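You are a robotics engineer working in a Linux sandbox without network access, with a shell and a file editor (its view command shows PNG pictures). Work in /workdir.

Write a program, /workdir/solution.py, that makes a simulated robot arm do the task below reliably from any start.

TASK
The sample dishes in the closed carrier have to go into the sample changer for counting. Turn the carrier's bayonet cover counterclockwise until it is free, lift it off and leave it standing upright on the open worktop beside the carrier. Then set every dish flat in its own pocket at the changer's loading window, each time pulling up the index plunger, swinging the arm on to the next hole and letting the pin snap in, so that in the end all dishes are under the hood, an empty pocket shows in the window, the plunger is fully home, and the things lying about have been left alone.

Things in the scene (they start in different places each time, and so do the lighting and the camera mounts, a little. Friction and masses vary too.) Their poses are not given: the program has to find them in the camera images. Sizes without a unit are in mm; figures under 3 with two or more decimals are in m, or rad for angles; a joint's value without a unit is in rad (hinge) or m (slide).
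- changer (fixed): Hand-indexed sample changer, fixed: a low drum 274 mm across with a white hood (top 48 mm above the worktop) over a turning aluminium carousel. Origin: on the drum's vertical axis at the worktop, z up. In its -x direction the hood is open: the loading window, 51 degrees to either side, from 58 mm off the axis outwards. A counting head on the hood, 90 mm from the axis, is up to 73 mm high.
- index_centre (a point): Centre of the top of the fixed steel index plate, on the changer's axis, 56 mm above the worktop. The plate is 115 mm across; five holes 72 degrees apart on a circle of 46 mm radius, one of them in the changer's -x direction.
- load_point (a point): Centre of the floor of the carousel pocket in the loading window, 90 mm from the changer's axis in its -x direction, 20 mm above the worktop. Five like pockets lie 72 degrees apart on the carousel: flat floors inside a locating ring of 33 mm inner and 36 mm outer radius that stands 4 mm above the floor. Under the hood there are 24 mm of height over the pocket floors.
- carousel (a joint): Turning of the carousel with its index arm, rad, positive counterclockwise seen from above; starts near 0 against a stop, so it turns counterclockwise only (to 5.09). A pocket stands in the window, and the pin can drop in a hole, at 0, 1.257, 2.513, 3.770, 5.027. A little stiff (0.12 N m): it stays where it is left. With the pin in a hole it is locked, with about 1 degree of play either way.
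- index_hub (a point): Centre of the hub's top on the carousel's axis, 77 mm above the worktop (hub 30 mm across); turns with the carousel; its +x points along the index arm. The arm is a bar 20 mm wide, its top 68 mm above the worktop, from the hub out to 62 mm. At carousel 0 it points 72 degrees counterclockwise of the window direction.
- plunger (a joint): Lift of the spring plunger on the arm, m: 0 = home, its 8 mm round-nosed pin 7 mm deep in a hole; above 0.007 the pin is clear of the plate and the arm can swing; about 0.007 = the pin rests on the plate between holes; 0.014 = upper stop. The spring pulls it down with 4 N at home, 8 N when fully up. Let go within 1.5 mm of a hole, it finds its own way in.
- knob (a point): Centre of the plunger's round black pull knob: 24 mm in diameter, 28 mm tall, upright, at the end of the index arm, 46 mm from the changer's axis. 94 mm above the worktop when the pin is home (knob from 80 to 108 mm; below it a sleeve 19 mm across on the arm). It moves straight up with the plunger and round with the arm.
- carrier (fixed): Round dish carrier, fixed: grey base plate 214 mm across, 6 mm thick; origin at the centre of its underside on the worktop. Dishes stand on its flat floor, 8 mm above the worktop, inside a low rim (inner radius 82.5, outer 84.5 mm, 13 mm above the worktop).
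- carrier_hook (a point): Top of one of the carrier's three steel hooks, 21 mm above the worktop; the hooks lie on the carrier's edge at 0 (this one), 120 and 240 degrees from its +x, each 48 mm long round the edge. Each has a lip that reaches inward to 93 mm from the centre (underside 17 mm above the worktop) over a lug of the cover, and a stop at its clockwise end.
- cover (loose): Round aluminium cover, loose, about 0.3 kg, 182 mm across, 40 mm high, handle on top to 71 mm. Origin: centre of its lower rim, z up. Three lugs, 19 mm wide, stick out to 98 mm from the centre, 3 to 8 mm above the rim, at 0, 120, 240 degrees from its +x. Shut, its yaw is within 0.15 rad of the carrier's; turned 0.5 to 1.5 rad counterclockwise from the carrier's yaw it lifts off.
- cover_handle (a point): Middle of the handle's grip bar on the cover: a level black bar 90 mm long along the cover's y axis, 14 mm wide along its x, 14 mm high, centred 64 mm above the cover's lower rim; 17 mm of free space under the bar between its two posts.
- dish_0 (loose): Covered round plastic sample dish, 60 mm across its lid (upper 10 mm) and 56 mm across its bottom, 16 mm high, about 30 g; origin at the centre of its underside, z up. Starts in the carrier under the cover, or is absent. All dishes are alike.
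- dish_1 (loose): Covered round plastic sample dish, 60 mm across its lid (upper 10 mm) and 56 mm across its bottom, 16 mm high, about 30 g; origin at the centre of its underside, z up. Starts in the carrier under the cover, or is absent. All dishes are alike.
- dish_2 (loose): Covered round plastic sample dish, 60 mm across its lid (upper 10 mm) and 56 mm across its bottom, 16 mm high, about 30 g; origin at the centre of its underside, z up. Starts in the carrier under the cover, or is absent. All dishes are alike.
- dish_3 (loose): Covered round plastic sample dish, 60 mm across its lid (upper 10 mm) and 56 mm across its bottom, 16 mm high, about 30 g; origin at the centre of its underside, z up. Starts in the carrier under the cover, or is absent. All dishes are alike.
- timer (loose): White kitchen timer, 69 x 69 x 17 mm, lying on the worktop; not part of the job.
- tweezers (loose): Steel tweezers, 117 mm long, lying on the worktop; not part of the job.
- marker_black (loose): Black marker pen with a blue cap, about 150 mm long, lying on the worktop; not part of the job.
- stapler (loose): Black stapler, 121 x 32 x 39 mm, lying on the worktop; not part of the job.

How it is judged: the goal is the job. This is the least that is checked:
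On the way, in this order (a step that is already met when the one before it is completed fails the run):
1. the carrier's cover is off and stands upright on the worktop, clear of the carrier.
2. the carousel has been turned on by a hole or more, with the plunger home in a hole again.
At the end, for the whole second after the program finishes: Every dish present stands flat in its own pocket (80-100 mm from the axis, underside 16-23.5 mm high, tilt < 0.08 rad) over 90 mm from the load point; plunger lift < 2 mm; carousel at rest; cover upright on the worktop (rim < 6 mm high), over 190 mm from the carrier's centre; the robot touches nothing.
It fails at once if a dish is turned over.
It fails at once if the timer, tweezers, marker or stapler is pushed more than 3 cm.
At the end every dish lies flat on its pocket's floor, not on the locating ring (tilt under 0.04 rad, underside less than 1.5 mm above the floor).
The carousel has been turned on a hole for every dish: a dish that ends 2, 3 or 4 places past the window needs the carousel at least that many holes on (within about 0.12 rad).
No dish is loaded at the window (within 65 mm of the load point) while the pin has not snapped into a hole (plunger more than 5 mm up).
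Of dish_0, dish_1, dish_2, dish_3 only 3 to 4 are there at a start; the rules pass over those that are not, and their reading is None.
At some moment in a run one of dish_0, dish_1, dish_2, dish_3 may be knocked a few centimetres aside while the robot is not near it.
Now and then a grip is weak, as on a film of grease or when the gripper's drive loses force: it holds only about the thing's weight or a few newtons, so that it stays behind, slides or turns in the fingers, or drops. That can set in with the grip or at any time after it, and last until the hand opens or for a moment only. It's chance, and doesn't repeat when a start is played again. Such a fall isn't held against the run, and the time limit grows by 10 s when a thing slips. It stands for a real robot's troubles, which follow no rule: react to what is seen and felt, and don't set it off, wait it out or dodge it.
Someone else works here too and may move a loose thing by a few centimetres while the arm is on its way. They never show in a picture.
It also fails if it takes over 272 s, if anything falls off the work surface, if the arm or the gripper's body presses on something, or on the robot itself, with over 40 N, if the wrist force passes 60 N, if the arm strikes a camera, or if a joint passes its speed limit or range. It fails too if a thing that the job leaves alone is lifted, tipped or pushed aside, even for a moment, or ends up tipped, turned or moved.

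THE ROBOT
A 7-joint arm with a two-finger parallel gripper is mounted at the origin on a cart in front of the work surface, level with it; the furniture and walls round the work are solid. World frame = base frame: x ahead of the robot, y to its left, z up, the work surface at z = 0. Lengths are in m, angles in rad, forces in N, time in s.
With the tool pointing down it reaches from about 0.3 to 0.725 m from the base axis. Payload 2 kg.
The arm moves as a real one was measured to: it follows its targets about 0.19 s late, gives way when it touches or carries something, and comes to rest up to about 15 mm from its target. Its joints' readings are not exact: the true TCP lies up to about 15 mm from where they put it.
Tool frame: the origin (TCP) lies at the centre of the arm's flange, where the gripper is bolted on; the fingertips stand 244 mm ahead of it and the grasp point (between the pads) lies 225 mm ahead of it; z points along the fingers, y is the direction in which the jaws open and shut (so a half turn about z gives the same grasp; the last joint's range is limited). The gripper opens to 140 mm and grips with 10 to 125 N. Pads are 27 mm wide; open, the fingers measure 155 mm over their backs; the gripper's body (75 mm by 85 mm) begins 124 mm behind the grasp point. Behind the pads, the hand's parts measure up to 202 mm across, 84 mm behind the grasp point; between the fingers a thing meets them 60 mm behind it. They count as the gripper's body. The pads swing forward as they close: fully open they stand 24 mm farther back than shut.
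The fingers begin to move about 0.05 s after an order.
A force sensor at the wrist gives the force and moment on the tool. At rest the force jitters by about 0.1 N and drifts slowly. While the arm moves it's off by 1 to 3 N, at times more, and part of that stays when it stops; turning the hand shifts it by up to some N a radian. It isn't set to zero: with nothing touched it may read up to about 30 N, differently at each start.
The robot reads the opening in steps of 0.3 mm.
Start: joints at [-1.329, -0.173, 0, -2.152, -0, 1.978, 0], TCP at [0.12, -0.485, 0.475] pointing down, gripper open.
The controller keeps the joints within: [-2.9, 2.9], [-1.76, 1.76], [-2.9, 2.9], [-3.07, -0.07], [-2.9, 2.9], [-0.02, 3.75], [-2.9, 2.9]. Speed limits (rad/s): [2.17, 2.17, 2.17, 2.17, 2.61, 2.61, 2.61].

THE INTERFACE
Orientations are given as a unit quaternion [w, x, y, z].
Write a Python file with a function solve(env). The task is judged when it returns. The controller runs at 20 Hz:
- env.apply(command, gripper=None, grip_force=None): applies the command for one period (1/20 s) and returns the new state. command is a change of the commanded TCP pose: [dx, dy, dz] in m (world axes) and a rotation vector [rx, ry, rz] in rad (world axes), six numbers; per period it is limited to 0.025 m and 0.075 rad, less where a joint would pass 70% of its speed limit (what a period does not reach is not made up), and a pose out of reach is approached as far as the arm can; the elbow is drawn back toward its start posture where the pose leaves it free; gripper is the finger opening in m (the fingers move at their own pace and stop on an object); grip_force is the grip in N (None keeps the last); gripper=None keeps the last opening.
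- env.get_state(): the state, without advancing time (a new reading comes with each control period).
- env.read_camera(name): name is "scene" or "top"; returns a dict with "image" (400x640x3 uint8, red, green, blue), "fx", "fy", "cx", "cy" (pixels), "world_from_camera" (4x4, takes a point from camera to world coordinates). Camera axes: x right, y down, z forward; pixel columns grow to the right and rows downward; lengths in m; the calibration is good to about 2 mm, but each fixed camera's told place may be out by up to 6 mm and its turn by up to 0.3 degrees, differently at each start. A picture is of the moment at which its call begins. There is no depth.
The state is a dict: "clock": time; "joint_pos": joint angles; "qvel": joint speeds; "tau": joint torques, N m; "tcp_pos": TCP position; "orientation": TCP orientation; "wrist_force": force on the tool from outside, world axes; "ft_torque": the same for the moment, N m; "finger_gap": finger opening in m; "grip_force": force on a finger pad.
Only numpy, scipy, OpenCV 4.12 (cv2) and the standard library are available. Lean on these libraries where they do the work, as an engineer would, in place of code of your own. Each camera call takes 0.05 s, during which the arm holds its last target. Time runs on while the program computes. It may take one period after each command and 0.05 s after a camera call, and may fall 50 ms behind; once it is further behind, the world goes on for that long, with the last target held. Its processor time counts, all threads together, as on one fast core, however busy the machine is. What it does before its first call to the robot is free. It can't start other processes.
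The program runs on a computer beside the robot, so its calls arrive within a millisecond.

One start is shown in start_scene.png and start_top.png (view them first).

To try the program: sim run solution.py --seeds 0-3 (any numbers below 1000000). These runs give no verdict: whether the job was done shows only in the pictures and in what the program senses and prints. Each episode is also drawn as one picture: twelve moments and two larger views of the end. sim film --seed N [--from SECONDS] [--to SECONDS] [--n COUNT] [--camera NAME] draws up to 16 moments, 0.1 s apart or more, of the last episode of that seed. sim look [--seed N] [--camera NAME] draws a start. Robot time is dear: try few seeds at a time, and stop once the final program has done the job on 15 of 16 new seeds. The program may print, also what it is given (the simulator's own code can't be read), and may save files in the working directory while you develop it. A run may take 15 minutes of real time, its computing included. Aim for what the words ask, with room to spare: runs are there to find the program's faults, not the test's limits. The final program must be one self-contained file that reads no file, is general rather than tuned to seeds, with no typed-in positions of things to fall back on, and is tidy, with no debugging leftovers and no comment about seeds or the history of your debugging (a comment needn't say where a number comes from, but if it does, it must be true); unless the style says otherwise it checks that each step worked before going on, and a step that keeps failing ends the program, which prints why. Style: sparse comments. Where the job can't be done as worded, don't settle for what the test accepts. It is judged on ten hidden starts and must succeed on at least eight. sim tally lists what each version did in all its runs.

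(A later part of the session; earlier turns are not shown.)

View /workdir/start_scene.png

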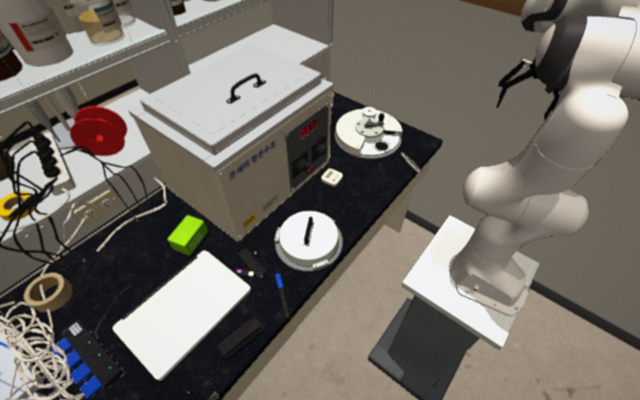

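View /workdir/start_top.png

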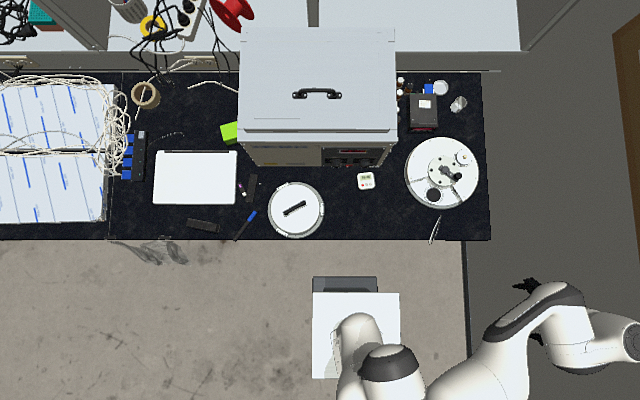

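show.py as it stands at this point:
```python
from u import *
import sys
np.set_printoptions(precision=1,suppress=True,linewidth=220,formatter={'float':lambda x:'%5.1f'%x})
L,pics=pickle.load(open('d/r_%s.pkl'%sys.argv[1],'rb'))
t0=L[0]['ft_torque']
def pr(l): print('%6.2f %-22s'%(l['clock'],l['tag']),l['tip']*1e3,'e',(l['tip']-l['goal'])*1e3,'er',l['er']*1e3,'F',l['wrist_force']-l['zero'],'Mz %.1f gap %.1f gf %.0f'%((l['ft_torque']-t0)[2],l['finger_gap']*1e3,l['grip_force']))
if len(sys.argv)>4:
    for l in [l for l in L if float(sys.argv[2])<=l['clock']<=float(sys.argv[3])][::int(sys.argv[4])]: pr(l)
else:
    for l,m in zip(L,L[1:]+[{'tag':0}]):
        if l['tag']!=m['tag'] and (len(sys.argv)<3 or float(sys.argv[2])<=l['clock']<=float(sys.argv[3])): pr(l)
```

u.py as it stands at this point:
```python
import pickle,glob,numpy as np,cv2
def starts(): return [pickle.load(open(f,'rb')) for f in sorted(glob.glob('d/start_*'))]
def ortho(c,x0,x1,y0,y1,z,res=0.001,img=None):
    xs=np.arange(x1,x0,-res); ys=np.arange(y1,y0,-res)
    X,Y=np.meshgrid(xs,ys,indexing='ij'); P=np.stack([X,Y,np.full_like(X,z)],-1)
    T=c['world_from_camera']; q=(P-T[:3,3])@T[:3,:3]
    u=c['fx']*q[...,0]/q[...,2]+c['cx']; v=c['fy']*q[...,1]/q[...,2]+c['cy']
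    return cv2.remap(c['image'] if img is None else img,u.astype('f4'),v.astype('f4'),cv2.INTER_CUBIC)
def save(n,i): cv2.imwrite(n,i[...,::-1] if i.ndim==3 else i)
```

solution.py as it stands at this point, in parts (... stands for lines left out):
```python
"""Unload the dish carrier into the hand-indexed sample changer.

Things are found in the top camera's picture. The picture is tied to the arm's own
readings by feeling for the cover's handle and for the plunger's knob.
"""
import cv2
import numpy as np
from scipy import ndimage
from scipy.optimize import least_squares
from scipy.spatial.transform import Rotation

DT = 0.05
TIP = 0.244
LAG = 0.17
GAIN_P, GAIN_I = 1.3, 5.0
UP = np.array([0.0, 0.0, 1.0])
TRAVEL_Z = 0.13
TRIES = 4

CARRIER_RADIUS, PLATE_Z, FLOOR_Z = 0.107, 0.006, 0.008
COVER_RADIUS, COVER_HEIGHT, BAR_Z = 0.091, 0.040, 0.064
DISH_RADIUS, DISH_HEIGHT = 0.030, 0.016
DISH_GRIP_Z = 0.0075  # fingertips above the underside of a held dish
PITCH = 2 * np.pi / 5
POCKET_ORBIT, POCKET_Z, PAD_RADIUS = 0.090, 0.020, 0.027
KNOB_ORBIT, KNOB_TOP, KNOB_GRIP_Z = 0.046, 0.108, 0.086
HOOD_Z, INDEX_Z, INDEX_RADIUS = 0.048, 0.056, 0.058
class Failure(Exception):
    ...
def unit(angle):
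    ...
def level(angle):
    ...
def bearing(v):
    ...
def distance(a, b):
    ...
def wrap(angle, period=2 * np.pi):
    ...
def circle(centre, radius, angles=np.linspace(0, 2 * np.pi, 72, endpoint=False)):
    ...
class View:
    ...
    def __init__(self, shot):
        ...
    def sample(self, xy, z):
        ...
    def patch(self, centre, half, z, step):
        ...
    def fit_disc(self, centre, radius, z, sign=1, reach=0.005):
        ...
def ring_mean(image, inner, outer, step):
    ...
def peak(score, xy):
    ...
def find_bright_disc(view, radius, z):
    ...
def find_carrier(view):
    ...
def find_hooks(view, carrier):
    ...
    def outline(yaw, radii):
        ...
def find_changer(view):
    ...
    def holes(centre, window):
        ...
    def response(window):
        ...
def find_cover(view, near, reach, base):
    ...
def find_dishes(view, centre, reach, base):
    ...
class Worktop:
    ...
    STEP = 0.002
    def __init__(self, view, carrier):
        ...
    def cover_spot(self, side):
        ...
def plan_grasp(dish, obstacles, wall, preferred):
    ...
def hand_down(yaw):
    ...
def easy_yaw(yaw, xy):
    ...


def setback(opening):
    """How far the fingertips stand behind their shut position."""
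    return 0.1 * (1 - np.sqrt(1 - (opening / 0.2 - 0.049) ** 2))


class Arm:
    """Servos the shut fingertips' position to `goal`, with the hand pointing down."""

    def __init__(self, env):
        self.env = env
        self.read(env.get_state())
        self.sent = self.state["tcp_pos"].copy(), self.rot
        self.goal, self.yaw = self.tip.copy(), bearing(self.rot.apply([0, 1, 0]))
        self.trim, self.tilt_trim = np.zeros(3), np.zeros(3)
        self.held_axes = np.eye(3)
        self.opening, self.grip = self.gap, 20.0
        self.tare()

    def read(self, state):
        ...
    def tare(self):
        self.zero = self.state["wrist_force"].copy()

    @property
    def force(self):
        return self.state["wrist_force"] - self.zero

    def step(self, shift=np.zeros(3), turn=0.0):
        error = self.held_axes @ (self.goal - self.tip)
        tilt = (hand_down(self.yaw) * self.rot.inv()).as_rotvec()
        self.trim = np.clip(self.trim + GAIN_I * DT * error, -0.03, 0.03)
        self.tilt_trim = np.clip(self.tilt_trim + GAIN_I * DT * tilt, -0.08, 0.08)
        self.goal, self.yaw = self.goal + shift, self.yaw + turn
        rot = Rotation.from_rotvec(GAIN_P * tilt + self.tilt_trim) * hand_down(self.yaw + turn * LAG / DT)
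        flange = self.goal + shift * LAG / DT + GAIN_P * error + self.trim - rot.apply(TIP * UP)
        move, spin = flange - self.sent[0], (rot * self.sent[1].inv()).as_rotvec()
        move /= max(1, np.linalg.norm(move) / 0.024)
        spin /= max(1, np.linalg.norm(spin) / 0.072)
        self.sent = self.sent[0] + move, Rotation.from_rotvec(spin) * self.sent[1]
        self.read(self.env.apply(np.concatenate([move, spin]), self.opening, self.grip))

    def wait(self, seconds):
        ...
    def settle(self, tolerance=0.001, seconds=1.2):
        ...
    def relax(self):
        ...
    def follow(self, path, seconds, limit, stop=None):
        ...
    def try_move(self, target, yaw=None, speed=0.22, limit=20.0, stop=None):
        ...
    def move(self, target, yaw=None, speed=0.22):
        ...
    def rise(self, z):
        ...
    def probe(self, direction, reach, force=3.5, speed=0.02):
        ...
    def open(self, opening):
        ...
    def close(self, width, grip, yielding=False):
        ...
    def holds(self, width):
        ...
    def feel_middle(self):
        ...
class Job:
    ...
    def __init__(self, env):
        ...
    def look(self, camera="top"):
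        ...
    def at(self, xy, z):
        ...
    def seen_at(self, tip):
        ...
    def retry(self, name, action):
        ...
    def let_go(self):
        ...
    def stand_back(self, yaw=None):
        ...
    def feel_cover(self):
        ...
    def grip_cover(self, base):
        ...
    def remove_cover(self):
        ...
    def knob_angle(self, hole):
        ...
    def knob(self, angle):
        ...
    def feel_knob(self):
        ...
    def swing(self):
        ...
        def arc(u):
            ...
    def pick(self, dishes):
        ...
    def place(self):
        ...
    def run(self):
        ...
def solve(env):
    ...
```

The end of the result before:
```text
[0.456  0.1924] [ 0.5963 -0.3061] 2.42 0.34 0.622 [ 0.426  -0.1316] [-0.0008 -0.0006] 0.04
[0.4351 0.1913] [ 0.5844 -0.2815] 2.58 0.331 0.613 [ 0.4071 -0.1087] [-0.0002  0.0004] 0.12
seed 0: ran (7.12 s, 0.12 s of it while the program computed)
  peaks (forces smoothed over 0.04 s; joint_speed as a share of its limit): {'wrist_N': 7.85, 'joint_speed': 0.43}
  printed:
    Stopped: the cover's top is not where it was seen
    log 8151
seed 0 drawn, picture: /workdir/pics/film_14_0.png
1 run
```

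```bash
cd /workdir; python3 show.py 8151 0 8 2
```

```text
  0.23 stand_back:448/move    [120.0 -485.9 231.9] e [ -0.3  -0.4   0.1] er [  1.8   0.4  -0.0] F [  0.2   0.0  -0.1] Mz 0.0 gap 140.0 gf 0
  0.33 stand_back:448/move    [120.2 -485.8 231.9] e [ -2.3  -3.9   0.9] er [  1.8   0.3  -0.5] F [ -0.5  -0.2   0.3] Mz -0.0 gap 140.0 gf 0
  0.42 stand_back:448/move    [122.6 -484.2 231.0] e [ -4.4  -9.1   1.5] er [  0.1  -1.0  -5.6] F [ -1.7  -1.3   1.4] Mz -0.0 gap 140.0 gf 0
  0.53 stand_back:448/move    [129.8 -475.2 226.9] e [ -3.9 -10.4  -0.3] er [ -8.0  -5.7  -9.1] F [ -1.4  -1.6  -1.6] Mz -0.0 gap 140.0 gf 0
  0.62 stand_back:448/move    [142.9 -456.0 221.5] e [  0.5  -4.7  -2.8] er [-19.7 -10.4  -7.2] F [ -1.8  -0.5  -1.3] Mz -0.0 gap 140.0 gf 0
  0.72 stand_back:448/move    [158.8 -432.9 218.3] e [  5.8   2.0  -2.3] er [-19.7 -10.6  -5.7] F [ -0.6  -1.6  -1.0] Mz -0.0 gap 140.0 gf 0
  0.82 stand_back:448/move    [171.0 -412.8 218.1] e [  5.5   2.9   1.7] er [ -2.8  -6.8  -6.6] F [ -0.1  -0.0   0.4] Mz 0.0 gap 140.0 gf 0
  0.93 stand_back:448/move    [177.7 -393.9 217.2] e [ -1.7   0.3   5.6] er [ 10.7  -1.4  -4.1] F [ -0.5  -0.4  -0.6] Mz 0.0 gap 140.0 gf 0
  1.02 stand_back:448/move    [186.4 -371.6 211.3] e [ -8.4  -1.1   4.9] er [  6.1   3.5   2.1] F [  0.1   0.8   0.8] Mz 0.0 gap 140.0 gf 0
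  1.12 stand_back:448/move    [205.8 -345.5 200.3] e [ -5.5  -0.4  -0.5] er [ -5.9   4.2   4.0] F [ -2.3   0.3  -0.0] Mz -0.0 gap 140.0 gf 0
  1.23 stand_back:448/move    [233.9 -316.5 189.0] e [  5.3   1.8  -5.9] er [-10.1  -3.5  -2.9] F [  0.9  -0.4  -1.1] Mz -0.0 gap 140.0 gf 0
  1.32 stand_back:448/move    [259.2 -285.3 182.3] e [ 12.5   5.2  -6.4] er [ -7.6 -14.4 -11.1] F [  0.7   1.1  -1.8] Mz -0.0 gap 140.0 gf 0
  1.43 stand_back:448/move    [274.0 -257.8 181.5] e [  9.0   4.4  -1.0] er [  1.3 -12.4  -9.1] F [  2.3   0.6  -2.4] Mz -0.0 gap 140.0 gf 0
  1.52 stand_back:448/move    [280.6 -234.4 182.0] e [ -2.8  -0.6   5.7] er [  8.4   2.8   2.7] F [ -1.4   0.7   1.4] Mz -0.0 gap 140.0 gf 0
  1.62 stand_back:448/move    [289.7 -208.7 177.7] e [-12.0  -3.0   7.7] er [  9.0  15.1  10.8] F [ -2.2   0.7   2.5] Mz -0.0 gap 140.0 gf 0
  1.73 stand_back:448/move    [308.5 -181.4 168.0] e [-10.8  -3.0   4.0] er [ 18.5  13.8   5.9] F [ -0.6   1.0  -0.7] Mz -0.0 gap 140.0 gf 0
  1.82 stand_back:448/move    [333.0 -152.5 156.5] e [ -3.3  -0.2  -1.7] er [ 32.0   3.8  -3.0] F [  0.3   0.7  -0.3] Mz 0.0 gap 140.0 gf 0
  1.93 stand_back:448/move    [355.9 -120.4 146.9] e [  3.6   7.3  -5.9] er [ 22.2  -4.7  -7.7] F [  3.8   2.8  -1.3] Mz 0.0 gap 140.0 gf 0
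  2.02 stand_back:448/move    [370.7 -94.7 143.1] e [  3.7  10.3  -4.7] er [ -7.3  -5.7  -4.2] F [  2.3   2.3  -1.5] Mz -0.0 gap 140.0 gf 0
  2.12 stand_back:448/move    [379.8 -83.4 143.3] e [ -0.5   1.2   0.0] er [-18.6  -0.4   4.6] F [ -0.8   0.3  -0.1] Mz -0.0 gap 140.0 gf 0
  2.23 stand_back:448/move    [389.8 -74.8 143.0] e [ -1.9  -8.0   3.6] er [-12.9  12.7  15.1] F [ -1.8  -2.5   1.1] Mz -0.0 gap 140.0 gf 0
  2.33 stand_back:448/move    [400.8 -57.1 138.8] e [ -0.6  -5.3   2.7] er [  2.9  14.8  12.7] F [ -0.0  -0.0   1.1] Mz -0.0 gap 140.0 gf 0
  2.42 stand_back:448/move    [409.6 -31.3 132.2] e [  0.4   8.6  -1.3] er [ 12.7   2.0  -2.8] F [  0.6   2.2  -1.8] Mz 0.0 gap 140.0 gf 0
  2.52 stand_back:448/move    [415.8 -11.9 128.0] e [  1.1  19.4  -3.6] er [  3.0  -7.3 -13.1] F [ -0.6   3.8  -0.8] Mz -0.0 gap 140.0 gf 0
  2.62 stand_back:448/move    [420.8 -14.2 128.1] e [  2.7  11.9  -2.2] er [-10.8  -4.0  -2.2] F [  0.9   2.5  -0.7] Mz -0.0 gap 140.0 gf 0
  2.73 stand_back:448/move    [422.7 -33.2 130.6] e [  3.4  -8.9   0.6] er [-13.1   2.9  26.1] F [  1.3  -0.5  -1.5] Mz -0.0 gap 140.0 gf 0
  2.88 feel_cover:460/move    [421.4 -44.9 131.7] e [  1.6 -23.0   1.7] er [ -7.5   2.6  30.8] F [ -1.4  -3.3   1.3] Mz -0.0 gap 130.2 gf 0
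  2.98 feel_cover:460/move    [422.0 -29.1 130.7] e [  1.0 -14.4   0.7] er [ -5.5   0.0   3.4] F [ -0.6  -3.0   1.7] Mz -0.0 gap 105.2 gf 0
  3.08 feel_cover:460/move    [422.0   2.3 128.5] e [ -1.3   5.3  -1.5] er [  0.7  -5.6 -21.7] F [ -0.9   3.1   2.3] Mz 0.0 gap 81.2 gf 0
  3.17 feel_cover:460/move    [421.3  30.6 127.6] e [ -4.8  17.8  -2.4] er [  7.0  -5.6 -17.7] F [ -2.3   4.1  -0.3] Mz -0.0 gap 79.9 gf 0
  3.27 feel_cover:460/move    [424.3  41.2 129.8] e [ -5.5   9.1  -0.2] er [  7.2   3.5   2.0] F [ -2.2   3.1   1.4] Mz -0.0 gap 79.9 gf 0
  3.38 feel_cover:460/move    [431.1  40.3 133.9] e [ -2.7 -14.0   3.9] er [  6.1  12.0  22.6] F [ -3.1  -2.5   1.3] Mz -0.0 gap 79.9 gf 0
  3.48 feel_cover:460/move    [440.3  51.3 135.5] e [  2.0 -27.1   5.5] er [  1.7  13.0  18.2] F [ -1.8  -3.0   1.5] Mz -0.0 gap 79.9 gf 0
  3.58 feel_cover:460/move    [447.1  84.0 132.7] e [  4.2 -19.8   2.7] er [ -3.9   4.2  -6.8] F [ -0.4  -3.2   1.5] Mz -0.0 gap 79.9 gf 0
  3.67 feel_cover:460/move    [448.9 130.4 127.7] e [  1.2   1.2  -2.3] er [ -2.0  -7.3 -18.9] F [ -2.9  -1.4   0.8] Mz -0.0 gap 79.9 gf 0
  3.77 feel_cover:460/move    [447.5 178.9 125.0] e [ -4.7  24.8  -5.0] er [  3.0 -10.5 -11.7] F [ -1.6   3.4   1.4] Mz -0.0 gap 79.9 gf 0
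  3.88 feel_cover:460/move    [448.3 208.3 127.2] e [ -8.2  31.0  -2.8] er [ -0.7  -4.6  -5.6] F [ -2.8   7.1   1.2] Mz -0.0 gap 79.9 gf 0
  3.98 feel_cover:460/move    [458.5 206.9 132.5] e [ -1.9   8.7   2.5] er [ -2.1   8.3   7.6] F [ -3.8   2.6   1.3] Mz -0.0 gap 79.9 gf 0
  4.08 feel_cover:460/move    [473.9 193.6 136.3] e [ 10.3 -22.2   6.3] er [  1.4  19.9  20.0] F [ -0.7  -4.0   3.6] Mz -0.0 gap 79.9 gf 0
  4.17 feel_cover:460/move    [481.8 202.0 133.8] e [ 15.6 -27.6   3.8] er [ -1.5  17.5   9.8] F [ -0.4  -5.8   2.6] Mz -0.0 gap 79.9 gf 0
  4.28 feel_cover:460/move    [475.7 238.4 126.4] e [  7.7  -0.7  -3.6] er [-11.5  -0.6 -16.3] F [  0.2  -1.8   2.9] Mz -0.0 gap 79.9 gf 0
  4.38 feel_cover:460/move    [460.7 280.8 120.1] e [ -8.1  36.8  -9.9] er [-17.7 -17.9 -27.1] F [ -4.8   8.2   0.3] Mz -0.0 gap 79.9 gf 0
  4.47 feel_cover:462/try_move [453.2 291.7 119.8] e [-15.7  47.2  -9.7] er [-11.4 -20.1 -20.7] F [  0.1   0.3  -0.4] Mz -0.1 gap 79.9 gf 0
  4.58 feel_cover:462/try_move [467.9 263.2 126.1] e [ -1.1  18.7   0.2] er [  2.7  -2.5  11.7] F [  2.0  -2.9   0.3] Mz -0.0 gap 79.9 gf 0
  4.67 feel_cover:462/try_move [488.8 214.0 132.0] e [ 19.9 -30.5  13.0] er [ 13.2  11.5  32.8] F [  6.1 -13.6   3.8] Mz -0.0 gap 79.9 gf 0
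  4.78 feel_cover:463/probe   [492.7 183.6 126.2] e [  3.8 -30.4  -3.8] er [ 19.3   1.3  25.1] F [  4.6 -13.9   1.9] Mz -0.0 gap 79.9 gf 0
  4.88 feel_cover:463/probe   [487.6 185.7 120.3] e [ -1.2 -28.3  -7.7] er [ 14.7 -13.3  -4.4] F [  3.2 -12.2  -0.8] Mz -0.0 gap 79.9 gf 0
  4.97 feel_cover:463/probe   [489.7 208.2 125.9] e [  0.9  -5.8  -0.1] er [  2.4  -2.3 -25.3] F [  3.8  -9.3   0.8] Mz -0.0 gap 79.9 gf 0
  5.08 feel_cover:463/probe   [492.2 232.5 135.1] e [  3.3  18.5  11.1] er [ -7.9  16.5 -21.6] F [  3.4  -5.2   1.9] Mz -0.0 gap 79.9 gf 0
  5.17 feel_cover:463/probe   [490.6 235.2 134.9] e [  1.8  21.1  12.9] er [ -7.5  16.0  -6.5] F [  1.8  -4.7   3.0] Mz 0.0 gap 79.9 gf 0
  5.28 feel_cover:463/probe   [488.3 211.1 123.5] e [ -0.5  -2.9   3.5] er [  3.4  -6.3  18.5] F [  3.2  -8.5   1.6] Mz -0.0 gap 79.9 gf 0
  5.38 feel_cover:463/probe   [487.9 185.5 110.0] e [ -0.9 -28.6  -8.0] er [  9.3 -28.2  26.4] F [  3.5 -11.8   0.1] Mz -0.0 gap 79.9 gf 0
  5.47 feel_cover:463/probe   [492.7 187.2 104.8] e [  3.9 -26.8 -11.2] er [  1.3 -18.9  13.1] F [  4.5 -12.8  -0.0] Mz -0.1 gap 79.9 gf 0
  5.58 feel_cover:463/probe   [493.0 216.2 110.2] e [  4.2   2.2  -3.8] er [ -9.5   3.5 -17.1] F [  2.7  -8.9   2.6] Mz -0.0 gap 79.9 gf 0
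  5.67 feel_cover:463/probe   [487.3 248.6 118.9] e [ -1.5  34.6   6.9] er [-17.3  19.8 -29.2] F [  3.7  -1.9   4.2] Mz 0.0 gap 79.9 gf 0
```

```bash
cd /workdir; cat > dyn.py <<'E'
import numpy as np
from scipy.spatial.transform import Rotation as Rot
DH=[(0,.333,0),(0,0,-np.pi/2),(0,.316,np.pi/2),(.0825,0,np.pi/2),(-.0825,.384,-np.pi/2),(0,0,np.pi/2),(.088,0,np.pi/2)]
def frames(q):
    T=np.eye(4);F=[]
    for (a,d,al),t in zip(DH,q):
        ca,sa,c,s=np.cos(al),np.sin(al),np.cos(t),np.sin(t)
        T=T@np.array([[c,-s,0,a],[s*ca,c*ca,-sa,-sa*d],[s*sa,c*sa,ca,ca*d],[0,0,0,1]]);F.append(T)
    return np.array(F)
def fk(q):
    F=frames(q);p=F[-1,:3,3]+.107*F[-1,:3,2];z=F[:,:3,2]
    return p,F[-1,:3,:3],np.vstack([np.cross(z,p-F[:,:3,3]).T,z.T])
m=[4.97,.647,3.23,3.59,1.226,1.667,.735+1.1]
com=np.array([[.004,.002,-.048],[-.003,-.029,.003],[.0275,.039,-.0665],[-.053,.104,.027],[-.012,.041,-.038],[.06,-.014,-.0105],[.004,-.002,.135]])
I=[[.7,.7,.009],[.008,.028,.026],[.037,.036,.011],[.026,.02,.028],[.036,.029,.009],[.002,.004,.005],[.022,.02,.007]]
def mass(q):
    F=frames(q);M=np.eye(7)*.1;g=np.zeros(7)
    for i in range(7):
        R=F[i,:3,:3];c=F[i,:3,3]+R@com[i];z=F[:,:3,2].copy();z[i+1:]=0
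        Jv=np.cross(z,c-F[:,:3,3]).T;Jw=z.T
        M+=m[i]*Jv.T@Jv+Jw.T@R@np.diag(I[i])@R.T@Jw;g+=m[i]*9.81*Jv[2]
    return M,g
E
cat > id.py <<'E'
from u import *
from dyn import *
from scipy.optimize import least_squares
np.set_printoptions(precision=3,suppress=True,linewidth=200)
L,pics,b=pickle.load(open(sorted(glob.glob('d/e1_*'))[-1],'rb'))
def down(yaw):
    c,s=np.cos(yaw),np.sin(yaw); return Rot.from_matrix([[-s,c,0],[c,s,0],[0,0,-1]])
print(fk(L[50]['joint_pos'])[0]-L[50]['tcp_pos'], (Rot.from_matrix(fk(L[50]['joint_pos'])[1]).inv()*Rot.from_quat(L[50]['orientation'],scalar_first=True)).as_rotvec())
t=np.array([l['clock'] for l in L]);Q=np.array([l['joint_pos'] for l in L]);V=np.array([l['qvel'] for l in L]);TAU=np.array([l['tau'] for l in L])
J=np.array([fk(q)[2] for q in Q]);MG=[mass(q) for q in Q];G=np.array([x[1] for x in MG]);M=np.array([x[0] for x in MG])
E=np.array([np.r_[l['goal']+[0,0,.244]+l['bp']-l['tcp_pos'],(Rot.from_rotvec(l['br'])*down(l['yaw'])*Rot.from_quat(l['orientation'],scalar_first=True).inv()).as_rotvec()] for l in L])
QC=Q+np.einsum('nij,nj->ni',np.linalg.pinv(J),E)
A=np.gradient(V,t,axis=0)
ok=(t<14.4)|(t>35.5)|((t>16.7)&(t<18.2))
def mats(p,J):
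    K=np.einsum('nki,k,nkj->nij',J,np.repeat(p[0:2],3),J)+np.diag(p[2:9])
    D=np.einsum('nki,k,nkj->nij',J,np.repeat(p[9:11],3),J)+np.diag(p[11:18])
    return K,D
p0=np.array([400,15,40,30,50,25,35,25,10,37,2,4,6,5,5,3,2,1,.08])
def ctl(p):
    K,D=mats(p,J);qc=np.array([np.interp(t-p[18],t,QC[:,j]) for j in range(7)]).T
    return np.einsum('nij,nj->ni',K,qc-Q)-np.einsum('nij,nj->ni',D,V)
def res(p):
    r=(TAU-G-ctl(p))[ok]; X=np.c_[np.ones(ok.sum()),G[ok][:,[1,3]]]
    r=r-X@np.linalg.lstsq(X,r,rcond=None)[0]
    return np.r_[r.ravel(),0.3*(p-p0)/p0]
f=least_squares(res,p0,x_scale=p0);print(f.x,np.std(f.fun),np.std(res(p0)))
fr=ctl(f.x)-np.einsum('nij,nj->ni',M,A)
for j in range(7):
    mv=ok&(abs(V[:,j])>0.012); X=np.c_[np.sign(V[mv,j]),V[mv,j],np.ones(mv.sum())]
    c=np.linalg.lstsq(X,fr[mv,j],rcond=None)[0];print(j,mv.sum(),c,np.std(fr[mv,j]-X@c))
print(Q[::60])
for i in range(0,130,4): print(t[i].round(2),(TAU-G)[i],ctl(f.x)[i],V[i])
E
python3 id.py
```

```text
[-0.  0. -0.] [ 0. -0. -0.]
[388.212  11.523 -24.402  25.682 -24.562  16.849  34.958  27.371  12.306  45.546   1.439  -2.17    6.712  -3.51    3.957   3.676   2.838   1.522   0.037] 0.17777887668421175 0.5210625430854382
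0 298 [ 0.457  2.296 -0.124] 0.33368437579608395
1 197 [ 0.948 -0.078 -0.642] 0.20426346023365868
2 284 [-0.257  3.849 -0.052] 0.35114416441683477
3 200 [ 0.669  0.861 -0.195] 0.25099577000866874
4 96 [0.899 0.078 0.238] 0.2264360642231934
5 185 [ 0.796  0.278 -0.117] 0.1028730870739798
6 159 [0.295 0.068 0.071] 0.07461026152136614
[[-1.329 -0.174  0.    -2.151 -0.     1.979  0.   ]
 [-0.755 -0.28   0.289 -2.327  0.101  2.046  0.795]
 [ 0.059 -0.001  0.415 -2.223  0.016  2.212  1.479]
 [ 0.334  0.035  0.147 -2.215 -0.005  2.254  1.505]
 [ 0.425  0.091  0.056 -2.276 -0.013  2.37   1.511]
 [ 0.455  0.134  0.025 -2.308 -0.013  2.45   1.511]
 [ 0.462  0.11   0.018 -2.28  -0.012  2.39   1.511]
 [ 0.451  0.117  0.026 -2.268 -0.005  2.382  0.762]
 [ 0.451  0.084  0.031 -2.235 -0.006  2.307  0.527]
 [ 0.312 -0.133 -0.133 -2.412 -0.015  2.244  0.24 ]
 [ 0.13  -0.223 -0.086 -2.537 -0.033  2.326  0.085]
 [ 0.08  -0.114 -0.038 -2.585 -0.033  2.485  0.08 ]
 [ 0.035 -0.304 -0.029 -2.474 -0.033  2.218  0.063]]
0.2 [-0.024  0.71  -0.056 -0.588  0.001 -0.17  -0.057] [ 0.11   0.054  0.11   0.008  0.008 -0.082  0.007] [-0.001  0.    -0.001 -0.     0.002  0.001  0.001]
0.4 [ 1.067  0.307  0.802 -1.277  0.26  -0.398  0.195] [ 0.945 -0.495  1.093 -0.836  0.285 -0.233  0.313] [ 0.001 -0.001  0.043 -0.002 -0.001 -0.001  0.001]
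0.6 [ 1.885 -1.363  1.565 -1.763  0.724 -0.34   0.408] [ 1.51  -2.146  1.662 -1.327  0.728 -0.203  0.542] [ 0.09  -0.062  0.13  -0.109 -0.001  0.001  0.188]
0.8 [ 1.598 -1.523  1.26  -1.5    1.065 -0.036  0.354] [ 1.003 -2.123  1.179 -1.402  0.968  0.056  0.531] [ 0.197 -0.209  0.23  -0.251  0.055  0.002  0.374]
1.0 [ 1.216 -0.868  0.84  -1.485  1.04   0.22   0.359] [ 0.639 -1.373  0.807 -1.588  1.017  0.327  0.528] [ 0.275 -0.271  0.3   -0.29   0.121 -0.     0.492]
1.2 [ 0.9   -0.404  0.487 -1.429  1.045  0.509  0.36 ] [ 0.479 -0.988  0.566 -1.479  1.166  0.581  0.498] [ 0.337 -0.221  0.342 -0.234  0.152  0.02   0.58 ]
1.4 [ 0.51  -0.154  0.12  -1.345  1.012  0.522  0.365] [ 0.417 -0.918  0.313 -1.12   1.286  0.546  0.462] [ 0.371 -0.1    0.342 -0.128  0.144  0.063  0.619]
1.6 [ 0.23   0.227 -0.202 -1.221  0.966  0.572  0.312] [ 0.395 -0.421  0.078 -0.869  1.335  0.518  0.407] [ 0.355 -0.001  0.296 -0.018  0.092  0.076  0.597]
1.8 [-0.129  1.662 -0.476 -0.537  0.933  0.547  0.324] [ 0.283  0.818 -0.318 -0.021  1.299  0.546  0.375] [ 0.315  0.036  0.207 -0.001  0.026  0.096  0.503]
2.0 [-0.341  1.271 -0.724  0.436  0.708  0.578  0.334] [ 0.144  0.543 -0.768  0.8    0.966  0.592  0.315] [0.254 0.112 0.083 0.058 0.001 0.065 0.353]
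2.2 [-0.246  0.843 -1.437  0.152  0.16   0.559  0.31 ] [-0.312  0.16  -1.051  0.515  0.387  0.595  0.253] [ 0.141  0.104 -0.002  0.075  0.     0.016  0.164]
2.4 [ 0.339  0.767 -1.376  0.251 -0.297  0.562  0.358] [ 0.154  0.047 -0.799  0.677  0.088  0.64   0.273] [ 0.109  0.04  -0.113  0.019  0.002 -0.002  0.025]
2.6 [ 0.838  0.894 -0.753  0.274 -0.614  0.532  0.33 ] [ 0.577  0.142 -0.532  0.738 -0.201  0.652  0.309] [ 0.122  0.015 -0.132 -0.    -0.001  0.     0.009]
2.8 [ 0.673  0.961 -0.853  0.237 -0.739  0.543  0.356] [ 0.433  0.255 -0.662  0.652 -0.318  0.669  0.306] [ 0.126  0.01  -0.113  0.001 -0.026 -0.001  0.028]
3.0 [ 0.655  0.97  -0.927  0.188 -0.714  0.555  0.357] [ 0.397  0.311 -0.646  0.629 -0.324  0.664  0.296] [ 0.117  0.008 -0.107  0.    -0.034  0.002  0.03 ]
3.2 [ 0.638  0.934 -0.886  0.18  -0.7    0.554  0.346] [ 0.395  0.239 -0.583  0.66  -0.343  0.674  0.312] [ 0.107  0.01  -0.1    0.    -0.031  0.002  0.023]
3.4 [ 1.303  0.832 -0.222 -0.254 -0.696  0.533  0.33 ] [ 0.997  0.134  0.142  0.071 -0.247  0.601  0.327] [ 0.119  0.005 -0.07   0.001 -0.01   0.001  0.041]
3.6 [ 1.607  0.577  0.213 -1.731 -0.469  0.394  0.39 ] [ 1.309 -0.174  0.577 -1.272  0.01   0.5    0.311] [ 0.189 -0.001 -0.002 -0.01   0.001  0.     0.118]
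3.8 [ 1.544 -0.826  1.366 -1.708 -0.002  0.498  0.37 ] [ 1.75  -1.598  0.711 -1.218  0.473  0.618  0.296] [ 0.304 -0.001  0.018 -0.088  0.001  0.05   0.198]
4.0 [ 1.663 -1.466  1.37  -1.389  0.816  0.533  0.354] [ 1.493 -2.093  0.891 -1.049  1.139  0.614  0.303] [ 0.329 -0.044  0.139 -0.136 -0.001  0.083  0.284]
4.2 [ 1.349 -0.98   1.052 -1.411  1.047  0.561  0.348] [ 1.164 -1.569  0.744 -1.139  1.34   0.585  0.301] [ 0.377 -0.049  0.2   -0.125  0.065  0.1    0.338]
4.4 [ 1.158 -0.249  0.868 -1.256  1.027  0.607  0.349] [ 1.16  -0.891  0.739 -1.03   1.346  0.574  0.29 ] [ 0.395  0.001  0.23  -0.072  0.063  0.12   0.388]
4.6 [ 0.881  1.458  0.709 -1.272  0.975  0.605  0.331] [ 1.184  0.741  0.66  -0.978  1.385  0.594  0.306] [0.395 0.06  0.237 0.003 0.009 0.126 0.425]
4.8 [0.69  1.371 0.455 0.599 0.319 0.648 0.346] [1.345 0.523 0.45  0.886 0.739 0.603 0.337] [ 0.371  0.19   0.209  0.047 -0.001  0.17   0.415]
5.0 [ 0.67   1.113  0.426  0.529 -0.821  0.617  0.34 ] [ 1.415  0.463  0.143  0.752 -0.374  0.7    0.397] [ 0.337  0.306  0.141  0.202 -0.067  0.101  0.388]
5.2 [ 0.672  0.916  0.433  0.268 -0.72   0.602  0.322] [ 1.367  0.35  -0.13   0.558 -0.555  0.752  0.42 ] [ 0.317  0.345  0.051  0.254 -0.181  0.053  0.36 ]
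5.4 [ 0.676  0.589 -0.099  0.218 -0.67   0.632  0.299] [ 0.921  0.115 -0.316  0.504 -0.759  0.717  0.422] [ 0.261  0.303 -0.001  0.235 -0.166  0.021  0.273]
5.6 [ 0.438  0.416 -1.142  0.224 -0.723  0.603  0.294] [ 0.255 -0.176 -0.88   0.57  -0.844  0.682  0.4  ] [ 0.222  0.201 -0.076  0.16  -0.1    0.001  0.155]
5.8 [ 0.627  0.445 -0.848  0.204 -0.677  0.556  0.313] [ 0.51  -0.222 -0.772  0.641 -0.808  0.609  0.414] [ 0.178  0.074 -0.162  0.058 -0.026 -0.     0.024]
6.0 [ 1.273  0.761 -0.182  0.326 -0.719  0.527  0.256] [ 0.974  0.057 -0.214  0.76  -0.81   0.601  0.389] [ 0.151  0.009 -0.164  0.006 -0.001  0.001  0.002]
6.2 [ 1.185  0.87  -0.279  0.314 -0.721  0.506  0.325] [ 0.864  0.155 -0.247  0.753 -0.783  0.605  0.405] [ 0.149  0.    -0.148 -0.001 -0.001 -0.001 -0.001]
6.4 [ 1.081  0.812 -0.363  0.284 -0.687  0.529  0.321] [ 0.718  0.188 -0.318  0.733 -0.782  0.599  0.411] [ 0.142 -0.001 -0.136 -0.001  0.002 -0.001 -0.001]
6.6 [ 1.108  0.894 -0.311  0.305 -0.683  0.52   0.285] [ 0.775  0.204 -0.177  0.712 -0.775  0.588  0.393] [ 0.125 -0.001 -0.127  0.     0.002 -0.     0.   ]
```

```bash
cd /workdir; cat > fake.py <<'E'
from dyn import *
Q0=np.array([-1.329,-0.173,0,-2.152,0,1.978,0])
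class Fake:
    def __init__(s,fs=1.0,q=Q0,delay=4):
        s.q=q.copy();s.v=np.zeros(7);s.qc=q.copy();s.t=0;s.buf=[s.qc.copy()]*delay;s.f=fs*np.array([.85,.9,.8,.75,.85,.62,.32]);s.p,s.R,_=fk(q);s.gap=.14
    def get_state(s):
        p,R,J=fk(s.q)
        return dict(clock=s.t,joint_pos=s.q.copy(),qvel=s.v+np.random.randn(7)*.0015,tcp_pos=p+np.random.randn(3)*3e-5,orientation=Rot.from_matrix(R).as_quat(scalar_first=True),wrist_force=np.zeros(3),finger_gap=s.gap)
    def apply(s,c,g=None,gf=None):
        s.p=s.p+c[:3];s.R=Rot.from_rotvec(c[3:]).as_matrix()@s.R;old=s.qc.copy()
        for i in range(2):
            p,R,J=fk(s.qc);P=np.linalg.pinv(J)
            s.qc=s.qc+P@np.r_[s.p-p,Rot.from_matrix(s.R@R.T).as_rotvec()]+(i==0)*(np.eye(7)-P@J)@(Q0-s.qc)*0.016
        M=mass(s.q)[0];J=fk(s.q)[2];dt=.005
        K=J.T@np.diag([400]*3+[15]*3)@J+np.diag([40,30,50,25,35,25,10]);D=J.T@np.diag([37]*3+[2]*3)@J+np.diag([4,6,5,5,3,2,1])
        A=M+dt*D
        for i in range(10):
            s.buf.append(old+(s.qc-old)*(i+1)/10);qc=s.buf.pop(0)
            b=M@s.v+dt*K@(qc-s.q);v=s.v.copy()
            for it in range(6):
                for j in range(7):
                    r=b[j]-A[j]@v+A[j,j]*v[j];v[j]=np.sign(r)*max(abs(r)-dt*s.f[j],0)/A[j,j]
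            s.v=v;s.q=s.q+dt*v
        s.t+=.05
        return s.get_state()
if __name__=='__main__':
    import pickle,glob
    np.set_printoptions(precision=1,suppress=True,linewidth=200)
    L,pics,b=pickle.load(open(sorted(glob.glob('d/e1_*'))[-1],'rb'))
    def down(yaw):
        c,s=np.cos(yaw),np.sin(yaw); return Rot.from_matrix([[-s,c,0],[c,s,0],[0,0,-1]])
    for d in (4,8,12,16):
        f=Fake(delay=d,q=L[0]['joint_pos']);E=[]
        for l in L[:280]:
            s=f.apply(np.r_[l['goal']+[0,0,.244]+l['bp']-f.p,(Rot.from_rotvec(l['br'])*down(l['yaw'])*Rot.from_matrix(f.R).inv()).as_rotvec()])
            E.append(s['tcp_pos']+Rot.from_quat(s['orientation'],scalar_first=True).apply([0,0,.244])-l['tip'])
        E=np.array(E)*1e3;print(d,np.sqrt((E**2).mean(0)),E[[20,60,90,130,190,260]].ravel(),f.q[2])
E
python3 fake.py
```

```text
4 [3.2 6.3 1.4] [10.2 14.4 -0.1 -3.7 -6.7  0.6 -1.1 14.8 -4.8  1.7 -0.5 -0.4 -0.4 -1.7  0.7 -1.5  0.9  1.6] 0.7522833842241645
8 [2.2 4.6 1.3] [ 5.6  9.8  0.3 -3.7 -6.6  0.7 -1.2 10.  -3.8  1.6 -0.6 -0.4 -0.3 -1.9  1.3 -1.5  0.9  1.8] 0.7531294343726466
12 [1.7 3.2 1.4] [ 0.9  5.1  0.8 -3.7 -6.7  0.7 -1.3  5.2 -2.9  1.6 -0.6 -0.3 -0.2 -2.   2.  -1.5  0.9  2.1] 0.7539734762935983
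16 [2.  2.8 1.6] [-3.9  0.4  1.1 -3.7 -6.7  0.7 -1.4  0.4 -2.   1.6 -0.5 -0.3 -0.2 -2.2  2.7 -1.5  0.9  2.4] 0.7548154840960607
```

```bash
cd /workdir; sed -i 's/@(Q0-s.qc)\*0.016/[:,2]*(-s.qc[2])*0.045/; s/delay=4/delay=14/' fake.py; python3 fake.py | tail -2; python3 - <<'E'
s=open('solution.py').read()
s=s.replace("""GAIN_P, GAIN_I = 1.3, 5.0
""","""GAIN_I = 2.0
LEAD, CREEP, EPS, FS = 0.0, 3.0, 0.01, 1.0
LINKS = [(0, 0.333, 0), (0, 0, -1), (0, 0.316, 1), (0.0825, 0, 1), (-0.0825, 0.384, -1), (0, 0, 1), (0.088, 0, 1)]
JOINT_FRICTION = np.array([0.85, 0.9, 0.8, 0.75, 0.85, 0.62, 0.32])
JOINT_STIFFNESS = np.diag([40.0, 30, 50, 25, 35, 25, 10])
FLANGE_STIFFNESS = np.diag([400.0, 400, 400, 15, 15, 15])
""")
s=s.replace('''class Arm:
''','''def joint_axes(joints):
    """Origins and directions of the seven joint axes."""
    frame, frames = np.eye(4), []
    for (a, d, quarter), angle in zip(LINKS, joints):
        (ca, sa), (c, s) = unit(quarter * np.pi / 2), unit(angle)
        frame = frame @ [[c, -s, 0, a], [s * ca, c * ca, -sa, -sa * d], [s * sa, c * sa, ca, ca * d], [0, 0, 0, 1]]
        frames.append(frame)
    return np.array(frames)[:, :3, 3], np.array(frames)[:, :3, 2]


class Arm:
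''')
a=s.index("    def step(self, shift"); b=s.index("        move, spin = flange")
s=s[:a]+'''    def friction_lead(self, twist):
        """How far the target has to lead to overcome the joints' friction at this tip twist."""
        origins, axes = joint_axes(self.state["joint_pos"])
        at_tip, at_flange = (np.vstack([np.cross(axes, point - origins).T, axes.T])
                             for point in (self.tip, self.state["tcp_pos"]))
        drift = self.state["qvel"]
        speeds = drift + np.linalg.pinv(at_tip) @ (twist - at_tip @ drift)
        stiffness = at_flange.T @ FLANGE_STIFFNESS @ at_flange + JOINT_STIFFNESS
        return at_tip @ np.linalg.solve(stiffness, FS * JOINT_FRICTION * np.tanh(speeds / EPS))

    def step(self, shift=np.zeros(3), turn=0.0):
        self.goal, self.yaw = self.goal + shift, self.yaw + turn
        self.recent.append(np.append(shift, turn))
        owed = LAG_SHARES @ np.array(self.recent)
        error = np.concatenate([self.held_axes @ (self.goal - owed[:3] - self.tip),
                                (hand_down(self.yaw - owed[3]) * self.rot.inv()).as_rotvec()])
        self.trim = np.clip(self.trim + GAIN_I * DT * error, -TRIM_LIMIT, TRIM_LIMIT)
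        lead = self.trim + LEAD * error + self.friction_lead(np.append(shift, [0, 0, turn]) / DT + CREEP * error)
        rot = Rotation.from_rotvec(lead[3:]) * hand_down(self.yaw)
        flange = self.goal + lead[:3] - rot.apply(TIP * UP)
'''+s[b:]
s=s.replace("LAG = 0.17\n","LAG_SHARES = np.array([0.1, 0.3, 0.6, 0.9, 1.0, 1.0])\nTRIM_LIMIT = np.array([0.025, 0.025, 0.025, 0.08, 0.08, 0.08])\n")
s=s.replace("        self.trim, self.tilt_trim = np.zeros(3), np.zeros(3)\n","        self.trim = np.zeros(6)\n        self.recent = deque([np.zeros(4)] * len(LAG_SHARES), len(LAG_SHARES))\n")
s=s.replace("import cv2\n","from collections import deque\n\nimport cv2\n")
open('solution.py','w').write(s)
E
cat > tune.py <<'E'
import solution as S,numpy as np,itertools,sys
from fake import Fake
from multiprocessing import Pool
def test(a,v=False):
    S.GAIN_I,S.LEAD,S.CREEP,S.EPS,S.FS,fs,dl=a
    np.random.seed(0);f=Fake(fs,delay=dl);arm=S.Arm(f);lat=[];st=[];fin=[]
    log=[];ap=f.apply
    def apply(*x):
        s=ap(*x);log.append(s['tcp_pos']+S.Rotation.from_quat(s['orientation'],scalar_first=True).apply([0,0,.244])-arm.goal);return s
    f.apply=apply
    def settle():
        n=len(log);arm.wait(1.2);e=np.linalg.norm(log[n:],axis=1);st.append(e[[5,9,14,23]])
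    arm.move([.42,-.03,.13]);
    for p,yaw in (([.5,.22],-1.),([.44,.27],-2.2)):
        arm.move([*p,.10],yaw);arm.move([*p,.036]);settle();n=len(log);arm.move([*p,.012],speed=.025);lat.append(np.linalg.norm(np.array(log[n:])[:,:2],axis=1).max());settle()
        arm.move([*p,.09]);arm.move([.5,-.22,.09],-2);arm.move([.5,-.22,.04],speed=.07);settle();arm.move([.508,-.223,.04]);arm.move([.504,-.222,.03]);settle()
        n=len(log);arm.probe(-S.UP,.012,speed=.015);lat.append(np.linalg.norm(np.array(log[n:])[:,:2],axis=1).max());arm.move([.5,-.22,.13])
    return a,np.mean(st,0)*1e3,np.max(st,0)*1e3,np.array(lat)*1e3
if __name__=='__main__':
    np.set_printoptions(precision=1,suppress=True,linewidth=200)
    G=eval(sys.argv[1])
    for r in Pool(4).imap(test,G): print(*r)
E
export OMP_NUM_THREADS=1; time python3 tune.py "[(2.4,0,0,.01,0,1,14)]+list(itertools.product([.7,1.5,2.5],[0,.3],[2,5],[.01,.03],[.85],[1],[14]))"
```

```text
12 [1.  2.4 1.3] [ 0.6  5.1  0.8 -0.2 -0.1  1.5 -2.2  4.3  0.7 -0.6  1.5  1.6 -0.8  1.6  0.3 -1.2  1.9  1. ] 0.02669555904300074
16 [1.5 1.3 1.5] [-4.   0.4  1.2 -0.2 -0.1  1.5 -2.4 -1.   1.6 -0.7  1.6  1.5 -0.7  1.5  1.  -1.2  1.9  1.3] 0.026784234644168632
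(2.4, 0, 0, 0.01, 0, 1, 14) [7.  5.6 3.  2.7] [9.9 7.5 5.  4.9] [6.9 1.7 6.9 1.4]
(0.7, 0, 2, 0.01, 0.85, 1, 14) [2.5 1.7 1.5 1.5] [4.9 3.5 3.  2.6] [2.1 1.1 1.1 1. ]
(0.7, 0, 2, 0.03, 0.85, 1, 14) [2.5 1.9 1.5 1.4] [4.7 3.6 3.2 3. ] [2.5 1.7 2.  1.6]
(0.7, 0, 5, 0.01, 0.85, 1, 14) [2.6 1.9 1.6 1.4] [4.7 3.6 3.1 2.8] [2.4 0.6 1.2 0.7]
(0.7, 0, 5, 0.03, 0.85, 1, 14) [2.4 1.7 1.4 1.4] [4.7 3.5 3.  2.8] [2.3 1.1 1.1 1.2]
(0.7, 0.3, 2, 0.01, 0.85, 1, 14) [2.4 1.5 1.5 1.3] [3.8 2.8 2.6 2.4] [1.9 1.1 0.9 1.1]
(0.7, 0.3, 2, 0.03, 0.85, 1, 14) [2.2 1.3 1.2 1.3] [4.1 2.8 2.7 2.7] [2.3 1.6 1.7 1.7]
(0.7, 0.3, 5, 0.01, 0.85, 1, 14) [2.4 1.5 1.3 1.2] [3.7 2.4 2.4 2.3] [2.  0.5 0.9 0.5]
(0.7, 0.3, 5, 0.03, 0.85, 1, 14) [2.2 1.4 1.3 1.3] [3.9 2.5 2.4 2.4] [2.  1.1 0.8 1.1]
(1.5, 0, 2, 0.01, 0.85, 1, 14) [3.6 2.3 1.9 1.5] [5.9 3.  2.5 2. ] [1.8 1.4 1.9 1.3]
(1.5, 0, 2, 0.03, 0.85, 1, 14) [3.7 2.6 2.  1.8] [5.7 3.3 2.5 2.4] [1.9 2.5 2.3 2.6]
(1.5, 0, 5, 0.01, 0.85, 1, 14) [3.6 2.3 1.5 1.2] [5.9 3.3 2.5 1.8] [1.5 0.5 1.6 0.5]
(1.5, 0, 5, 0.03, 0.85, 1, 14) [3.4 2.2 1.8 1.6] [5.8 3.1 2.4 2.1] [1.8 1.3 2.  1.3]
(1.5, 0.3, 2, 0.01, 0.85, 1, 14) [3.1 2.  1.6 1.3] [4.7 2.8 2.3 1.9] [1.5 1.  1.9 0.9]
(1.5, 0.3, 2, 0.03, 0.85, 1, 14) [3.3 1.9 2.  1.7] [5.  2.6 2.4 2.2] [1.8 2.1 1.8 2.4]
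(1.5, 0.3, 5, 0.01, 0.85, 1, 14) [3.  1.6 1.3 1. ] [4.8 2.3 2.1 1.6] [1.2 0.5 1.1 0.6]
(1.5, 0.3, 5, 0.03, 0.85, 1, 14) [2.9 1.9 1.7 1.3] [4.7 2.4 2.4 1.9] [1.4 1.1 1.6 0.9]
(2.5, 0, 2, 0.01, 0.85, 1, 14) [4.5 2.  1.6 0.7] [7.5 2.8 2.2 0.9] [1.6 1.3 1.5 1.1]
(2.5, 0, 2, 0.03, 0.85, 1, 14) [4.9 2.5 1.6 1.1] [7.7 3.3 2.2 1.6] [1.7 3.5 1.9 2.4]
(2.5, 0, 5, 0.01, 0.85, 1, 14) [4.5 2.  1.5 0.7] [7.4 2.8 2.2 1.4] [1.9 0.6 1.4 0.5]
(2.5, 0, 5, 0.03, 0.85, 1, 14) [4.6 2.3 1.8 1. ] [7.2 2.7 3.1 1.7] [2.8 1.4 2.1 1.2]
(2.5, 0.3, 2, 0.01, 0.85, 1, 14) [3.5 2.  1.6 1. ] [5.7 2.9 2.5 1.8] [2.6 1.2 2.4 1.1]
(2.5, 0.3, 2, 0.03, 0.85, 1, 14) [3.7 2.1 2.  1.3] [6.1 2.9 3.1 2. ] [2.9 2.  2.9 2.2]
(2.5, 0.3, 5, 0.01, 0.85, 1, 14) [3.3 1.7 1.3 0.6] [5.7 2.4 2.5 1. ] [1.3 0.6 1.4 0.5]
(2.5, 0.3, 5, 0.03, 0.85, 1, 14) [3.3 2.3 1.8 0.9] [5.7 3.1 3.  1.4] [2.2 1.4 2.  1.1]

real	0m11.205s
user	0m39.125s
sys	0m0.099s
```

```bash
cd /workdir; export OMP_NUM_THREADS=1; python3 - <<'E'
s=open('solution.py').read()
s=s.replace("        self.trim = np.clip(self.trim + GAIN_I * DT * error, -TRIM_LIMIT, TRIM_LIMIT)\n","""        if np.linalg.norm(owed[:3]) < GATE:
            self.trim = np.clip(self.trim + GAIN_I * DT * error, -TRIM_LIMIT, TRIM_LIMIT)
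""").replace("GAIN_I = 2.0","GAIN_I = 2.0\nGATE = 0.005")
open('solution.py','w').write(s)
s=open('tune.py').read()
s=s.replace("fs,dl=a","fs,dl,S.GATE,k=a;S.LAG_SHARES=np.array([[0,0,.1,.3,.6,.9,1,1],[0,0,0,.2,.5,.8,1,1],[0,.1,.3,.5,.8,1,1,1]][k])")
open('tune.py','w').write(s)
E
python3 tune.py "list(itertools.product([1.5,2.5],[.3],[5,9],[.01],[.85],[1],[14],[.004,.008],[0,1,2]))"; python3 tune.py "list(itertools.product([2],[.3],[6],[.01],[.85],[.7,1,1.3],[10,18],[.005],[0]))"
```

```text
(1.5, 0.3, 5, 0.01, 0.85, 1, 14, 0.004, 0) [1.8 1.3 1.  0.7] [3.  2.2 1.9 1.1] [0.6 0.7 0.5 0.8]
(1.5, 0.3, 5, 0.01, 0.85, 1, 14, 0.004, 1) [2.1 1.6 1.2 0.7] [3.2 2.5 1.9 1.2] [1.5 0.7 1.2 0.8]
(1.5, 0.3, 5, 0.01, 0.85, 1, 14, 0.004, 2) [1.5 0.9 0.8 0.7] [2.8 1.2 1.2 1.1] [0.9 1.  0.9 1.1]
(1.5, 0.3, 5, 0.01, 0.85, 1, 14, 0.008, 0) [2.  1.6 1.1 0.8] [3.1 2.2 1.9 1.3] [0.8 0.6 0.6 0.7]
(1.5, 0.3, 5, 0.01, 0.85, 1, 14, 0.008, 1) [2.5 1.8 1.3 0.9] [3.5 2.7 1.9 1.3] [1.3 0.7 1.6 0.9]
(1.5, 0.3, 5, 0.01, 0.85, 1, 14, 0.008, 2) [1.5 0.9 0.9 0.6] [2.8 1.3 1.4 1. ] [0.8 0.9 0.9 1. ]
(1.5, 0.3, 9, 0.01, 0.85, 1, 14, 0.004, 0) [1.9 1.4 1.  0.6] [2.9 2.3 1.9 0.9] [0.7 0.4 0.6 0.5]
(1.5, 0.3, 9, 0.01, 0.85, 1, 14, 0.004, 1) [2.1 1.4 0.9 0.4] [3.2 2.3 1.8 0.7] [0.8 0.4 0.6 0.4]
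(1.5, 0.3, 9, 0.01, 0.85, 1, 14, 0.004, 2) [1.4 1.1 0.8 0.5] [2.4 1.6 1.7 0.9] [0.6 0.5 0.5 0.5]
(1.5, 0.3, 9, 0.01, 0.85, 1, 14, 0.008, 0) [2.1 1.6 1.  0.6] [3.1 2.2 1.8 0.9] [0.8 0.5 0.8 0.7]
(1.5, 0.3, 9, 0.01, 0.85, 1, 14, 0.008, 1) [2.5 1.6 1.  0.6] [3.6 2.4 1.5 0.9] [0.7 0.6 0.8 0.7]
(1.5, 0.3, 9, 0.01, 0.85, 1, 14, 0.008, 2) [1.5 1.  0.9 0.6] [2.5 1.5 1.6 0.8] [0.6 0.7 0.5 0.8]
(2.5, 0.3, 5, 0.01, 0.85, 1, 14, 0.004, 0) [1.9 1.7 1.2 0.5] [3.  2.8 2.3 0.8] [1.2 0.4 0.7 0.5]
(2.5, 0.3, 5, 0.01, 0.85, 1, 14, 0.004, 1) [2.1 2.  1.3 0.5] [3.2 3.3 2.3 0.8] [2.1 0.5 1.7 0.5]
(2.5, 0.3, 5, 0.01, 0.85, 1, 14, 0.004, 2) [1.5 1.1 1.  0.6] [2.9 1.5 1.8 1.1] [0.6 1.3 0.8 1.4]
(2.5, 0.3, 5, 0.01, 0.85, 1, 14, 0.008, 0) [2.1 1.9 1.3 0.7] [3.  3.  2.4 1. ] [0.6 0.6 1.1 0.6]
(2.5, 0.3, 5, 0.01, 0.85, 1, 14, 0.008, 1) [2.6 2.1 1.3 0.6] [3.5 3.5 2.5 0.9] [1.2 0.6 2.  0.5]
(2.5, 0.3, 5, 0.01, 0.85, 1, 14, 0.008, 2) [1.5 1.2 1.1 0.6] [2.8 2.  1.8 0.9] [0.6 1.2 0.6 1.1]
(2.5, 0.3, 9, 0.01, 0.85, 1, 14, 0.004, 0) [1.9 1.8 1.2 0.4] [2.9 3.  2.6 0.6] [1.  0.6 0.4 0.6]
(2.5, 0.3, 9, 0.01, 0.85, 1, 14, 0.004, 1) [2.1 1.8 1.2 0.4] [3.2 3.  2.2 0.6] [0.8 0.7 0.6 0.6]
(2.5, 0.3, 9, 0.01, 0.85, 1, 14, 0.004, 2) [1.5 1.4 1.  0.4] [2.3 2.1 2.1 0.8] [0.5 0.9 0.5 0.7]
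(2.5, 0.3, 9, 0.01, 0.85, 1, 14, 0.008, 0) [2.2 1.9 1.1 0.5] [3.1 3.  2.4 0.6] [0.6 0.7 1.2 0.6]
(2.5, 0.3, 9, 0.01, 0.85, 1, 14, 0.008, 1) [2.6 2.  1.1 0.5] [3.5 3.2 2.  0.7] [0.6 0.7 0.7 0.7]
(2.5, 0.3, 9, 0.01, 0.85, 1, 14, 0.008, 2) [1.6 1.4 1.1 0.5] [2.8 2.2 1.7 0.7] [0.7 1.2 0.6 1.1]
(2, 0.3, 6, 0.01, 0.85, 0.7, 10, 0.005, 0) [0.7 1.6 0.3 0.3] [1.  3.  0.5 0.5] [1.1 0.7 1.1 0.5]
(2, 0.3, 6, 0.01, 0.85, 0.7, 18, 0.005, 0) [2.6 2.  1.5 0.4] [4.4 3.5 2.3 0.6] [0.7 1.  0.7 1.2]
(2, 0.3, 6, 0.01, 0.85, 1, 10, 0.005, 0) [1.2 0.9 0.7 0.5] [2.1 1.6 1.5 0.9] [0.8 1.6 1.  1.3]
(2, 0.3, 6, 0.01, 0.85, 1, 18, 0.005, 0) [2.6 1.7 1.5 0.6] [4.  2.7 2.7 0.7] [1.1 0.7 0.6 0.6]
(2, 0.3, 6, 0.01, 0.85, 1.3, 10, 0.005, 0) [1.7 0.8 1.1 0.8] [3.  1.2 1.6 1.1] [0.9 0.6 1.1 0.7]
(2, 0.3, 6, 0.01, 0.85, 1.3, 18, 0.005, 0) [2.5 1.2 1.7 1. ] [4.5 1.7 2.9 2.2] [1.2 0.7 0.8 0.8]
```

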